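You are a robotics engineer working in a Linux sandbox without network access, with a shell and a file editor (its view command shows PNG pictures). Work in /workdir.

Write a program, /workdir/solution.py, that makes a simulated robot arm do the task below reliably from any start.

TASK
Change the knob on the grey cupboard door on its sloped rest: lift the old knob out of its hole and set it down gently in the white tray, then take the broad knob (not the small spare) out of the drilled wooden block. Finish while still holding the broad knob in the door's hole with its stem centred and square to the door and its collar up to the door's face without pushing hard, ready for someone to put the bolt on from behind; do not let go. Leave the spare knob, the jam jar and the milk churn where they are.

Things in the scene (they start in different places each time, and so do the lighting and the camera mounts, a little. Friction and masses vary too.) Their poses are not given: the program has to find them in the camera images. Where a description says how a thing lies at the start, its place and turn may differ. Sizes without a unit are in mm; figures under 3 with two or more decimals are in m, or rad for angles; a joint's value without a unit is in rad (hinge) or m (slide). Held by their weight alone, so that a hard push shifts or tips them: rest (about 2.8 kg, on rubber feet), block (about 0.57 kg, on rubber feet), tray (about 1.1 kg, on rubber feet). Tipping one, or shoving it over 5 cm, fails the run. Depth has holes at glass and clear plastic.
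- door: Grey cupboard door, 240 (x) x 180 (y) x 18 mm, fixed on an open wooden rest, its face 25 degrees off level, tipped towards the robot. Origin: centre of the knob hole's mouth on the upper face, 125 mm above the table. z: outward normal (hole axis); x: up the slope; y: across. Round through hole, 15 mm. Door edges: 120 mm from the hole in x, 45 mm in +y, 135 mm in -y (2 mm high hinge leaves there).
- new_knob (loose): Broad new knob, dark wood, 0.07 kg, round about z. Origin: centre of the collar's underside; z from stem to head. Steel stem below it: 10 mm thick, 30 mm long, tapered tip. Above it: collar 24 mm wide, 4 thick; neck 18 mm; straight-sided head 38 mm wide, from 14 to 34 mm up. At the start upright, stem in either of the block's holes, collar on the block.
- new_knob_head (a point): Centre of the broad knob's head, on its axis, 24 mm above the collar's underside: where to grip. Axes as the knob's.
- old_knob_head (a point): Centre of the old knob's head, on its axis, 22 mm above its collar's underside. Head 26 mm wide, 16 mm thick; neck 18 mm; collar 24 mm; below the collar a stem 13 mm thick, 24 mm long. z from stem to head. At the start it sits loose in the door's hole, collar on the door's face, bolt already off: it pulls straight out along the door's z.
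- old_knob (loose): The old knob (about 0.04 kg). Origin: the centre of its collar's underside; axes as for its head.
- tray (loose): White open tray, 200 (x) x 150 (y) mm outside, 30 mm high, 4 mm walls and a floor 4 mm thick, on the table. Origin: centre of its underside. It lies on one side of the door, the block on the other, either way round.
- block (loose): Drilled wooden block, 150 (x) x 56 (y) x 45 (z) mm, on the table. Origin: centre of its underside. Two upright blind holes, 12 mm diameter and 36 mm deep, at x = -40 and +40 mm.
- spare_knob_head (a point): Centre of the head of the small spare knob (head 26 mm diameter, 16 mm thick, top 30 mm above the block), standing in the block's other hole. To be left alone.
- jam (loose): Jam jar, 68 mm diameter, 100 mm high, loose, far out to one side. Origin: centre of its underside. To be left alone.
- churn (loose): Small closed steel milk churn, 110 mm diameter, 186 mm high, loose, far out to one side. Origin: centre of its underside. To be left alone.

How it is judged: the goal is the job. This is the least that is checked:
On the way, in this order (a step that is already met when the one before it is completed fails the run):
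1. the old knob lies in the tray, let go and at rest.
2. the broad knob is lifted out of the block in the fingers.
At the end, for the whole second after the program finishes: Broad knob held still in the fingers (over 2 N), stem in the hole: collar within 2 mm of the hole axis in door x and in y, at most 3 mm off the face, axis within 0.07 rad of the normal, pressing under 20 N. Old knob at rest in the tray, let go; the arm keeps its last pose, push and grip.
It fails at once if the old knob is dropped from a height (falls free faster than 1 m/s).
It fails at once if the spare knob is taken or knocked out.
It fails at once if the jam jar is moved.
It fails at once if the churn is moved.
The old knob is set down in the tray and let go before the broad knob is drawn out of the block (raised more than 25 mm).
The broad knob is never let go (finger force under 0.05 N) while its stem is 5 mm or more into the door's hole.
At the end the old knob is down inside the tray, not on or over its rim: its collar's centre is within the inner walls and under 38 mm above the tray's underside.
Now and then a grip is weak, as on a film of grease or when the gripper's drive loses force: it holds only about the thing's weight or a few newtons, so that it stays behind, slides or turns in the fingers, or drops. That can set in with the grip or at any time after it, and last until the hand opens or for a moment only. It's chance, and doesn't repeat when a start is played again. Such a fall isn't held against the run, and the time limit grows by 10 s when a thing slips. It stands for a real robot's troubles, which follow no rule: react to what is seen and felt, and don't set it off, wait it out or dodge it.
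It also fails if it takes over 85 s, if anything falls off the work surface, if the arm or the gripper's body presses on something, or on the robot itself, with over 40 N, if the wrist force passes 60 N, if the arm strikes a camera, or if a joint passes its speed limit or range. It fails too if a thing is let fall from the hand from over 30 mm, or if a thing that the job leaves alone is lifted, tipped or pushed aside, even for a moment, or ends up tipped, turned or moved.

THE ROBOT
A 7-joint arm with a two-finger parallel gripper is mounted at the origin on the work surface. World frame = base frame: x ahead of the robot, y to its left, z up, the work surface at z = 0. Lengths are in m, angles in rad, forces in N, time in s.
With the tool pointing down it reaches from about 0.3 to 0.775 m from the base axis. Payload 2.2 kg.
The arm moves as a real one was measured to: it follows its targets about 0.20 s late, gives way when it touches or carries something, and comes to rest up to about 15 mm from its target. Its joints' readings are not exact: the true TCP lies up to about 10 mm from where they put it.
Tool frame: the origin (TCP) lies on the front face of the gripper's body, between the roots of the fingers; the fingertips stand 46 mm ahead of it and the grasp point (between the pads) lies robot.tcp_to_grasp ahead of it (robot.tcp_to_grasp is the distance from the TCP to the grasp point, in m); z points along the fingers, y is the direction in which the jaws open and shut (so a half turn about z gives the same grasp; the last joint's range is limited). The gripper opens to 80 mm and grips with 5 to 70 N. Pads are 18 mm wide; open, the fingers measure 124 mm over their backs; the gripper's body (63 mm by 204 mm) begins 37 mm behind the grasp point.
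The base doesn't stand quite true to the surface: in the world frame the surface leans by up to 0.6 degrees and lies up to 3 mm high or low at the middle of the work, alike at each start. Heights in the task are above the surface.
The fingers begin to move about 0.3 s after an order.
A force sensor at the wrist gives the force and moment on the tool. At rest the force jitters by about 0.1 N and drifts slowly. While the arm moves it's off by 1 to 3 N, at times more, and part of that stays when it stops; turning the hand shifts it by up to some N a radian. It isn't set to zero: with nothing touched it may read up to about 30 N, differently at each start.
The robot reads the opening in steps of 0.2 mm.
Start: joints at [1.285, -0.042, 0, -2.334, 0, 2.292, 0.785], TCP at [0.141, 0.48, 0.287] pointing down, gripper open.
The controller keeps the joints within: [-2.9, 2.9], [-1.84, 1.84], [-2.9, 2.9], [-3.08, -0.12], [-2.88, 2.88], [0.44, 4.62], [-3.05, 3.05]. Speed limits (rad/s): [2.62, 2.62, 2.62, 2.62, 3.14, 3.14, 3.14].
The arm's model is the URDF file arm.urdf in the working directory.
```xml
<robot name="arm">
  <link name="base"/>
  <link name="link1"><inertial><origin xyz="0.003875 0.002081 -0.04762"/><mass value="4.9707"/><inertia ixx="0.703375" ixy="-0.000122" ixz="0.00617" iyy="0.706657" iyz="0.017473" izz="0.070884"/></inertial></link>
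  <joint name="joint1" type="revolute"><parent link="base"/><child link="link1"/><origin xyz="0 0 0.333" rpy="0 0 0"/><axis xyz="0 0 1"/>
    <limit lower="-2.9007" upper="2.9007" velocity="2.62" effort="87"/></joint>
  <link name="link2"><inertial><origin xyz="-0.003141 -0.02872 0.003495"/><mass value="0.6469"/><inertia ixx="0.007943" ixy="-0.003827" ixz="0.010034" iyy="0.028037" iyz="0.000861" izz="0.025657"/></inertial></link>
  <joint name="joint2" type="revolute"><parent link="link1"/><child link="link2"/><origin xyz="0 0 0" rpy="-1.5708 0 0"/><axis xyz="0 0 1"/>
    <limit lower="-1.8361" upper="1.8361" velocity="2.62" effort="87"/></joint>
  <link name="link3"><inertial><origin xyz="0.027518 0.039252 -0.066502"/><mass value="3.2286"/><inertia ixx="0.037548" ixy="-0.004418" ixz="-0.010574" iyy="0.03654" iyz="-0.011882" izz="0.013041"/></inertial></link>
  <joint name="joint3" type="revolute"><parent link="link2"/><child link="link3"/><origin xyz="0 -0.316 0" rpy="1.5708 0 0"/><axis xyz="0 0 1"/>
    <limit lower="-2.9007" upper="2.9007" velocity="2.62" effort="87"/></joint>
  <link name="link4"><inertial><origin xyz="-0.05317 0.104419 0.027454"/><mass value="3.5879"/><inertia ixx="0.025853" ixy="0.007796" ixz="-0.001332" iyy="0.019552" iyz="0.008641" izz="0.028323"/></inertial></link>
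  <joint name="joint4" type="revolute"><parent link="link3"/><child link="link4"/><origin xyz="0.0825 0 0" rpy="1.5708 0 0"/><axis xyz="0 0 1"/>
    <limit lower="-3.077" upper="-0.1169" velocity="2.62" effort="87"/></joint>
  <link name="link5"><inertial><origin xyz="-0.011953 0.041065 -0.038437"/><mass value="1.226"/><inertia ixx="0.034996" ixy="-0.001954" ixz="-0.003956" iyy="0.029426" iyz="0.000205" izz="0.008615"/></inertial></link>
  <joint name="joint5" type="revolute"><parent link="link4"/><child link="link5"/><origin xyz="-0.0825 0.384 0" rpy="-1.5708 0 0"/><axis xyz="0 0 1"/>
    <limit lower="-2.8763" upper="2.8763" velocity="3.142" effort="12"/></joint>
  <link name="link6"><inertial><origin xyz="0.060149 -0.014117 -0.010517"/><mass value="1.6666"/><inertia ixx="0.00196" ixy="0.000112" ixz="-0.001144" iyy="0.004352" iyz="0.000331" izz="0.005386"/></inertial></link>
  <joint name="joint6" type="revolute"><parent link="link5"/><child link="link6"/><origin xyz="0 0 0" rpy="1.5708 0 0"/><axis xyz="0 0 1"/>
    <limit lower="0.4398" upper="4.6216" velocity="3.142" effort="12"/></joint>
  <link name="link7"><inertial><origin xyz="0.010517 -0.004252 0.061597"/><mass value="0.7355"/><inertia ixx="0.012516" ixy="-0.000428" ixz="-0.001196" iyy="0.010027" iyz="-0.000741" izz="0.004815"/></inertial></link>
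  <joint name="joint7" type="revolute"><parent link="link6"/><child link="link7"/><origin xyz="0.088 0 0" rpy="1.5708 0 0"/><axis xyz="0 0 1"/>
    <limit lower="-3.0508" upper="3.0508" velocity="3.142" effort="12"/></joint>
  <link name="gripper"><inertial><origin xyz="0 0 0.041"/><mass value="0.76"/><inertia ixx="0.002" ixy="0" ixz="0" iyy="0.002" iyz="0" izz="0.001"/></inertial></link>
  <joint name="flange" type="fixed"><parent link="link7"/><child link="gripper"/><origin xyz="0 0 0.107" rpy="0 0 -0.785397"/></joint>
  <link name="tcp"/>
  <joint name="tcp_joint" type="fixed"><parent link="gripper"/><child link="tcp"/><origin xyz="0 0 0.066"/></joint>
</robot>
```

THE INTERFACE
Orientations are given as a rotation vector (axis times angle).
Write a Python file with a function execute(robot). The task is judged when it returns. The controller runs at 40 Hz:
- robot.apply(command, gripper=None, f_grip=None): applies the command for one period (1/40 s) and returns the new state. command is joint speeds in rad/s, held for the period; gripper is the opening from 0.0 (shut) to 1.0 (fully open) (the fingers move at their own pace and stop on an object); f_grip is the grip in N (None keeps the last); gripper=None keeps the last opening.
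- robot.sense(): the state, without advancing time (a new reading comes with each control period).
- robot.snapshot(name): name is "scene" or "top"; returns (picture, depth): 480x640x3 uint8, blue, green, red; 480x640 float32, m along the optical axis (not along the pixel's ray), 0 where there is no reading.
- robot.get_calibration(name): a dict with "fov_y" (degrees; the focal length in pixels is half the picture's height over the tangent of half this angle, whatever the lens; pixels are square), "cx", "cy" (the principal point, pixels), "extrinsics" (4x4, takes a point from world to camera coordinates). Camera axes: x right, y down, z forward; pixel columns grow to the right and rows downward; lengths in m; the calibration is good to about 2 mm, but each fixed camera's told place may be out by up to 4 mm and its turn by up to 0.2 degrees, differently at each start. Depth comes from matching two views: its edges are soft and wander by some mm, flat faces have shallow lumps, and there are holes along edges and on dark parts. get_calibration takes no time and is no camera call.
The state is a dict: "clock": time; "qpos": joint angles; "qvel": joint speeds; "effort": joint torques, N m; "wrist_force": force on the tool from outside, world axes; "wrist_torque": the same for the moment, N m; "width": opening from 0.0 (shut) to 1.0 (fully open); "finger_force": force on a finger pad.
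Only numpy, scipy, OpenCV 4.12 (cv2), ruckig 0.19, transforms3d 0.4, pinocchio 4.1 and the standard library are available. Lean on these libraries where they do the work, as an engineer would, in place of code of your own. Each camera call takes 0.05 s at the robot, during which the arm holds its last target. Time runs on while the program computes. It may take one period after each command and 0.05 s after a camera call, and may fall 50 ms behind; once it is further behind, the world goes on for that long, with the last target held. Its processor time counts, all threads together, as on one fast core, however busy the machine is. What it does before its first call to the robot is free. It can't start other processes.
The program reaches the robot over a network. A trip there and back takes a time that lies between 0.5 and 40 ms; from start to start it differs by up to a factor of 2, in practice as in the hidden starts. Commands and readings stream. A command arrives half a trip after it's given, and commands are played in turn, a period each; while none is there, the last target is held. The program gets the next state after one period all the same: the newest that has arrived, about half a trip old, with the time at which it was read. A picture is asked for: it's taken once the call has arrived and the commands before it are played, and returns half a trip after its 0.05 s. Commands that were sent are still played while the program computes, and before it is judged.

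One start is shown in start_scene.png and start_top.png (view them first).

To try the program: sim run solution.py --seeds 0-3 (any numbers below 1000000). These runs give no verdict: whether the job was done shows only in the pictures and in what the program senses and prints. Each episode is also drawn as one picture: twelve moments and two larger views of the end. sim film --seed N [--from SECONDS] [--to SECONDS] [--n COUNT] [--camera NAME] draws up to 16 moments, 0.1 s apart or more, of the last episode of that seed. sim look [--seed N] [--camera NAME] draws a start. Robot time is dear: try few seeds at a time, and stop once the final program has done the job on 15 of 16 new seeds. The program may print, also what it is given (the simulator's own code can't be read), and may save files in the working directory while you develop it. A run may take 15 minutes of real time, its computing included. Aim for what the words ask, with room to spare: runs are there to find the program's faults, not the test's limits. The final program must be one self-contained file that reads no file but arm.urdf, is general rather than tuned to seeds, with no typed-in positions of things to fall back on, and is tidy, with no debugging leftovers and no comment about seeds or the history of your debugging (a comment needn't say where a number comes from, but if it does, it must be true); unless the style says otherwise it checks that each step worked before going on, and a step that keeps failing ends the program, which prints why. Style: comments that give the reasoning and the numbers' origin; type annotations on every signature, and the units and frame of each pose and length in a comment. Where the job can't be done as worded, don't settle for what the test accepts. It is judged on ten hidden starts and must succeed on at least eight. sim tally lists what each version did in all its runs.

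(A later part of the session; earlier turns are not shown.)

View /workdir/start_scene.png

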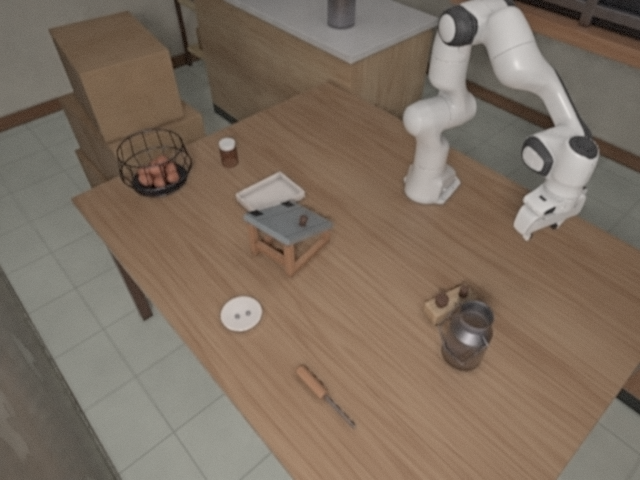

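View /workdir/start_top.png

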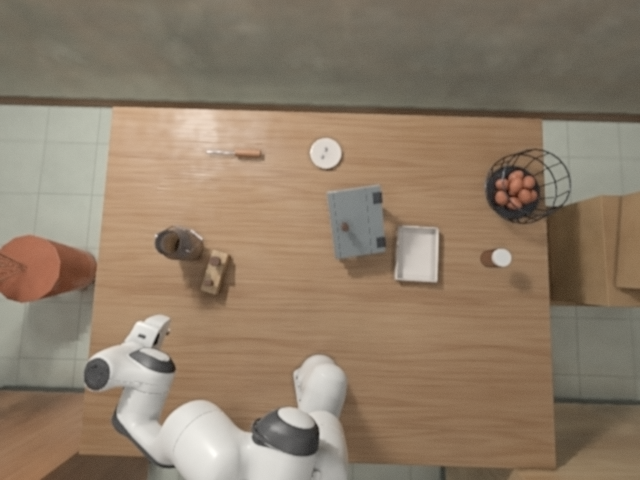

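```bash
cd /workdir; mkdir -p src; cat > src/a_head.py <<'E'
"""Change the knob on a sloped cupboard door."""
from __future__ import annotations

from collections import deque
from dataclasses import dataclass
from typing import Any, Callable, Iterator

import cv2
import numpy as np
import pinocchio as pin
from scipy import ndimage, optimize
from scipy.spatial.transform import Rotation

Array = np.ndarray

# Sizes from the task description, in m.
DOOR_TILT = np.radians(25.0)
DOOR_HEIGHT = 0.125
DOOR_X, DOOR_Y, DOOR_THICK = (-0.120, 0.120), (-0.135, 0.045), 0.018
TRAY_SIZE = (0.200, 0.150, 0.030)
BLOCK_SIZE = (0.150, 0.056, 0.045)
BLOCK_HOLE_X = 0.040
UP = np.array([0.0, 0.0, 1.0])


class Failed(Exception):
    """A step did not work; the text says why."""


def rot(axis: str, angle: float) -> Array:
    return Rotation.from_euler(axis, angle).as_matrix()
E
cat > src/b_see.py <<'E'


class View:
    """A few averaged pictures of one camera, with the depth turned into world points."""

    def __init__(self, robot: Any, name: str = "top", frames: int = 4) -> None:
        shots = [robot.snapshot(name) for _ in range(frames)]
        cal = robot.get_calibration(name)
        self.colour = np.mean([s[0] for s in shots], axis=0, dtype=np.float32) + 1.0
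        depths = np.array([s[1] for s in shots])
        count = (depths > 0).sum(axis=0)
        depth = depths.sum(axis=0) / np.maximum(count, 1)
        self.valid = count * 2 >= frames
        rows, cols = depth.shape
        self.focal = rows / 2 / np.tan(np.radians(cal["fov_y"]) / 2)
        self.centre = np.array([cal["cx"], cal["cy"]])
        extrinsics = np.asarray(cal["extrinsics"])
        self.turn, self.shift = extrinsics[:3, :3], extrinsics[:3, 3]
        self.eye = -self.shift @ self.turn
        v, u = np.mgrid[:rows, :cols]
        self.rays = np.dstack([(u - cal["cx"]) / self.focal, (v - cal["cy"]) / self.focal, np.ones(u.shape)]) @ self.turn
        self.points = self.eye + self.rays * depth[..., None]
        x, y, z = self.points.transpose(2, 0, 1)
        self.work = self.valid & (x > 0.15) & (np.hypot(x, y) < 0.95)
        sample = self.points[::4, ::4][(self.work & (abs(z) < 0.03))[::4, ::4]]
        self.table = fit_plane(sample)
        self.height = np.where(self.valid, z - self.table[0] * x - self.table[1] * y - self.table[2], 0.0)
        self.blueness = np.log(self.colour[..., 0] / self.colour[..., 2])
        self.lightness = np.log(self.colour.sum(axis=2))

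    def pixels(self, points: Array) -> Array:
        cam = points @ self.turn.T + self.shift
        return cam[..., :2] / cam[..., 2:] * self.focal + self.centre

    def contrast(self, image: Array, corners: Array) -> float:
        hull = cv2.convexHull(self.pixels(corners).astype(np.float32))[:, 0].astype(float)
        ring = np.vstack([hull, hull[:1]])
        edge = np.diff(ring, axis=0)
        length = np.linalg.norm(edge, axis=1)
        ends = np.cumsum(length)
        along = (np.arange(160) + 0.5) / 160 * ends[-1]
        i = np.searchsorted(ends, along)
        unit = edge[i] / length[i, None]
        at = ring[i + 1] - unit * (ends[i] - along)[:, None]
        out = np.c_[unit[:, 1], -unit[:, 0]]
        inner, outer = (ndimage.map_coordinates(image, (at + s * out).T[::-1], order=1) for s in (-1.2, 1.2))
        return float(np.mean(inner - outer))

    def blobs(self, mask: Array, least: int) -> Iterator[Array]:
        count, labels, stats, _ = cv2.connectedComponentsWithStats(mask.astype(np.uint8), connectivity=4)
        for i in range(1, count):
            if stats[i, cv2.CC_STAT_AREA] >= least:
                yield labels == i


def fit_plane(points: Array) -> Array:
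    design = np.c_[points[:, :2], np.ones(len(points))]
    keep = np.ones(len(points), bool)
    for _ in range(5):
        plane = np.linalg.lstsq(design[keep], points[keep, 2], rcond=None)[0]
        miss = abs(design @ plane - points[:, 2])
        keep = miss <= 3 * np.median(miss)
    return plane


def box(x: tuple[float, float], y: tuple[float, float], z: tuple[float, float]) -> Array:
    return np.array([[a, b, c] for a in x for b in y for c in z])


def standing_box(size: tuple[float, float, float]) -> Array:
    return box((-size[0] / 2, size[0] / 2), (-size[1] / 2, size[1] / 2), (0.0, size[2]))


def drum(diameter: float, low: float, high: float) -> Array:
    turn = np.linspace(0, 2 * np.pi, 16, endpoint=False)
    return np.array([[diameter / 2 * np.cos(a), diameter / 2 * np.sin(a), z] for a in turn for z in (low, high)])


def footprint(xy: Array) -> tuple[Array, float, float, float]:
    centre, (a, b), degrees = cv2.minAreaRect(xy.astype(np.float32))
    yaw = np.radians(degrees) + (np.pi / 2 if b > a else 0.0)
    return np.array(centre), max(a, b), min(a, b), (yaw + np.pi / 2) % np.pi - np.pi / 2


def fit_outline(view: View, image: Array, corners: Array, xy: Array, yaw: float) -> tuple[Array, float, float]:
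    def cost(p: Array) -> float:
        return -view.contrast(image, corners @ pin.rpy.rpyToMatrix(0.0, 0.0, p[2]).T + [p[0], p[1], 0.0])
    start = np.array([xy[0], xy[1], yaw])
    simplex = np.vstack([start, start + np.diag([0.005, 0.005, 0.05])])
    best = optimize.minimize(cost, start, method="Nelder-Mead",
                             options={"initial_simplex": simplex, "xatol": 2e-4, "fatol": 1e-3, "maxfev": 150})
    return best.x[:2], float(best.x[2]), -float(best.fun)


def find_door(view: View) -> pin.SE3:
    for blob in view.blobs(view.work & (view.height > 0.06) & (view.height < 0.2), 1500):
        points = view.points[blob]
        slope = fit_plane(points)[:2] - view.table[:2]
        centre, long, short, yaw = footprint(points[:, :2])
        if abs(np.arctan(np.linalg.norm(slope)) - DOOR_TILT) > 0.1 or abs(long - 0.22) > 0.04 or abs(short - 0.18) > 0.04:
            continue
        yaw = np.arctan2(slope[1], slope[0])
        tilt = rot("y", -DOOR_TILT)
        corners = box(DOOR_X, DOOR_Y, (-DOOR_THICK, 0.0)) @ tilt.T + DOOR_HEIGHT * UP
        hole = centre - np.mean(DOOR_Y) * rot("z", yaw)[:2, 1]
        xy, yaw2, score = fit_outline(view, view.blueness, corners, hole, yaw)
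        print('door', hole, yaw, xy, yaw2, score)
        return pin.SE3(rot("z", yaw2) @ tilt, np.r_[xy, DOOR_HEIGHT])
    raise Failed("the door was not found")


def find_tray(view: View) -> pin.SE3:
    wood = np.median(view.blueness[view.work & (abs(view.height) < 0.005)])
    white = view.work & (view.height < 0.045) & (view.height > -0.02) & (view.blueness > 0.4 * wood)
    white = cv2.morphologyEx(white.astype(np.uint8), cv2.MORPH_OPEN, np.ones((5, 5), np.uint8))
    found = []
    for blob in view.blobs(white, 800):
        centre, long, short, yaw = footprint(view.points[blob][:, :2])
        miss = abs(long - TRAY_SIZE[0]) + abs(short - TRAY_SIZE[1])
        if miss < 0.08:
            xy, yaw2, score = fit_outline(view, view.blueness, standing_box(TRAY_SIZE), centre, yaw)
            print('tray', centre, yaw, miss, xy, yaw2, score)
            found.append((score - 5 * miss, pin.SE3(rot("z", yaw2), np.r_[xy, 0.0])))
    if not found:
        raise Failed("the tray was not found")
    return max(found, key=lambda f: f[0])[1]


def find_block(view: View) -> pin.SE3:
    tall = cv2.dilate((view.valid & (view.height > 0.09)).astype(np.uint8), np.ones((7, 7), np.uint8)) > 0
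    mask = cv2.morphologyEx((view.work & (view.height > 0.03) & ~tall).astype(np.uint8), cv2.MORPH_OPEN, np.ones((5, 5), np.uint8))
    found = []
    for blob in view.blobs(mask, 250):
        centre, long, short, yaw = footprint(view.points[blob][:, :2])
        miss = abs(long - BLOCK_SIZE[0]) + abs(short - BLOCK_SIZE[1]) + abs(np.median(view.height[blob]) - BLOCK_SIZE[2])
        print('block', centre, long, short, yaw, miss)
        if miss < 0.06:
            found.append((miss, centre, yaw))
    if not found:
        raise Failed("the block was not found")
    _, centre, yaw = min(found, key=lambda f: f[0])
    broad, small = drum(0.038, 0.014, 0.034), drum(0.026, 0.014, 0.030)
    hole = np.array([BLOCK_HOLE_X, 0.0, BLOCK_SIZE[2]])
    fits = []
    for turn in (yaw, yaw + np.pi):
        def cost(p: Array) -> float:
            r, t = pin.rpy.rpyToMatrix(0.0, 0.0, p[2]), [p[0], p[1], 0.0]
            return (view.contrast(view.lightness, (broad + hole) @ r.T + t)
                    + view.contrast(view.lightness, (small + hole * [-1, 1, 1]) @ r.T + t))
        start = np.array([*centre, turn])
        best = optimize.minimize(cost, start, method="Nelder-Mead", options={"initial_simplex": np.vstack([start, start + np.diag([0.005, 0.005, 0.1])]), "xatol": 2e-4, "fatol": 1e-3, "maxfev": 150})
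        print('  knobs', best.x, best.fun)
        fits.append((best.fun, best.x))
    p = min(fits, key=lambda f: f[0])[1]
    return pin.SE3(rot("z", p[2]), np.r_[p[:2], 0.0])
E
cat > tsee.py <<'E'
import time,v
exec(open('src/a_head.py').read()+open('src/b_see.py').read())
np.set_printoptions(precision=4,suppress=True)
class R:
    def __init__(s,c): s.c=c; s.i=0
    def snapshot(s,n): s.i+=1; return s.c[n][s.i%len(s.c[n])]
    def get_calibration(s,n): return s.c[n+'_cal']
ims=[]
for c in v.load():
    t=time.process_time(); V=View(R(c)); t1=time.process_time(); print('table',V.table, V.eye)
    D=find_door(V); T=find_tray(V); B=find_block(V); print('time',t1-t,time.process_time()-t)
    row=[]
    S=View(R(c),'scene'); print('table scene',S.table)
    for W,sl in((V,np.s_[160*4:320*4,140*4:460*4]),(S,np.s_[150*4:310*4,190*4:510*4])):
        im=cv2.resize(W.colour.clip(0,255).astype(np.uint8),None,fx=4,fy=4,interpolation=cv2.INTER_CUBIC)
        for M,P in((D,box(DOOR_X,DOOR_Y,(-.018,0))),(D,drum(.026,.014,.03)),(T,standing_box(TRAY_SIZE)),(B,standing_box(BLOCK_SIZE)),(B,drum(.038,.014,.034)+[.04,0,.045]),(B,drum(.026,.014,.03)+[-.04,0,.045])):
            px=(W.pixels(P@M.rotation.T+M.translation)+.5)*4-.5
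            cv2.polylines(im,[cv2.convexHull(px.round().astype(np.int32))],True,(0,255,0),1)
        row.append(im[sl])
    ims.append(row)
for k in(0,1): cv2.imwrite('pics/fit%d.png'%k,cv2.resize(np.vstack([np.hstack([r[k] for r in ims[i:i+2]]) for i in (0,2,4)]),None,fx=.8,fy=.8,interpolation=cv2.INTER_AREA))
E
sed -i 's/^exec(\(.*\))$/open("lib.py","w").write(\1)\nfrom lib import */' tsee.py; OMP_NUM_THREADS=1 python tsee.py
```

View /workdir/pics/fit0.png

View /workdir/pics/fit1.png

```text
table [ 0.0048 -0.0063  0.0039] [0.3565 0.0276 1.3132]
door [0.5852 0.0723] -0.2753354400656656 [0.5708 0.0738] -0.286791276334178 0.22858190536499023
tray [0.4944 0.3156] -0.19892668183623208 0.016520062088966364 [0.4935 0.3137] -0.20934142524910726 0.2203383445739746
block [ 0.4004 -0.3978] 0.1511138677597046 0.06484119594097137 -0.17897228157854084 0.012049771814294383
  knobs [ 0.4025 -0.3938 -0.1812] -0.4371088147163391
  knobs [ 0.3997 -0.399   2.9003] -0.752246767282486
time 0.11644477600000003 0.237274153
table scene [ 0.0026 -0.002  -0.0008]
table [ 0.0021 -0.0049  0.003 ] [ 0.3619 -0.0003  1.2877]
door [ 0.5912 -0.0055] -0.3199588911281964 [ 0.5805 -0.006 ] -0.3378121939160705 0.22496649622917175
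tray [0.4554 0.4016] -0.3031189979020015 0.01713342368602752 [0.458  0.3985] -0.2992590226569798 0.2315492182970047
block [ 0.4284 -0.2416] 0.14717502892017365 0.057835064828395844 0.12705424741068994 0.006104300551143894
  knobs [ 0.4299 -0.2362  0.2248] -0.4272366762161255
  knobs [ 0.4279 -0.2417  3.299 ] -0.7239757776260376
time 0.08335157300000007 0.204934505
table scene [-0.0015 -0.004   0.0101]
table [ 0.001  -0.0024 -0.0033] [0.3468 0.0096 1.3103]
door [ 0.6137 -0.0011] 0.3242259531050456 [ 0.592  -0.0002] 0.3108837978238149 0.1846223622560501
tray [0.4401 0.234 ] 0.007692147056165499 0.011395359039306635 [0.435  0.2314] 0.0273787491692671 0.19991007447242737
block [ 0.5583 -0.2608] 0.14787998795509338 0.06358721852302551 -0.039688690251287184 0.011696294888548037
  knobs [ 0.5515 -0.2585 -0.0553] -0.7953877449035645
  knobs [ 0.5555 -0.2549  3.0171] -0.4645073711872101
time 0.09661059399999994 0.22558801699999997
table scene [ 0.0048 -0.0037 -0.0049]
table [ 0.0025 -0.0084  0.0071] [0.3697 0.0106 1.3147]
door [0.5139 0.0505] 0.030872717009307955 [0.4994 0.0506] 0.057846296123960035 0.1935088336467743
tray [0.3845 0.3388] 0.015987636378180348 0.005221086740493791 [0.3866 0.3389] 0.013370115194903349 0.19181960821151733
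block [ 0.4667 -0.258 ] 0.1438506841659546 0.06200864538550377 -0.2019162133179 0.0130374476195916
  knobs [ 0.4645 -0.2584 -0.211 ] -0.66750767827034
  knobs [ 0.4683 -0.2542  2.8486] -0.4221889078617096
time 0.08295822099999972 0.18750803699999974
table scene [ 0.004  -0.007   0.0051]
table [ 0.0007 -0.0067 -0.0019] [ 0.3474 -0.0032  1.3146]
door [0.5849 0.0438] -0.31706504807177793 [0.5642 0.046 ] -0.2973045401776454 0.20850630104541779
tray [0.4523 0.283 ] -0.018270084026270617 0.012357601523399347 [0.4498 0.2795] -0.01823793153234745 0.19533610343933105
block [ 0.4722 -0.3618] 0.14980226755142212 0.06230231374502182 -0.19646978257257963 0.008563857889175387
  knobs [ 0.4756 -0.3569 -0.0889] -0.359929621219635
  knobs [ 0.4724 -0.3601  2.9731] -0.6177597343921661
time 0.08281764600000008 0.18217252399999984
table scene [ 0.0001 -0.0045  0.0057]
table [ 0.0028 -0.0058  0.0027] [0.3557 0.0221 1.3016]
door [ 0.571  -0.0137] -0.1565734211015764 [ 0.5589 -0.0116] -0.14768874013214575 0.2075050324201584
tray [ 0.4659 -0.2712] -0.16585208531021056 0.015161746740341181 [ 0.4636 -0.2704] -0.16708012578154727 0.22426077723503113
block [0.3529 0.3939] 0.1479121893644333 0.05935085564851761 -0.24086947163416195 0.00781774186308385
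  knobs [ 0.3489  0.3921 -0.255 ] -0.9699348211288452
  knobs [0.3492 0.3998 2.9264] -0.36057689785957336
time 0.07069661000000016 0.1588715890000003
table scene [-0.0001 -0.0078  0.0031]
```

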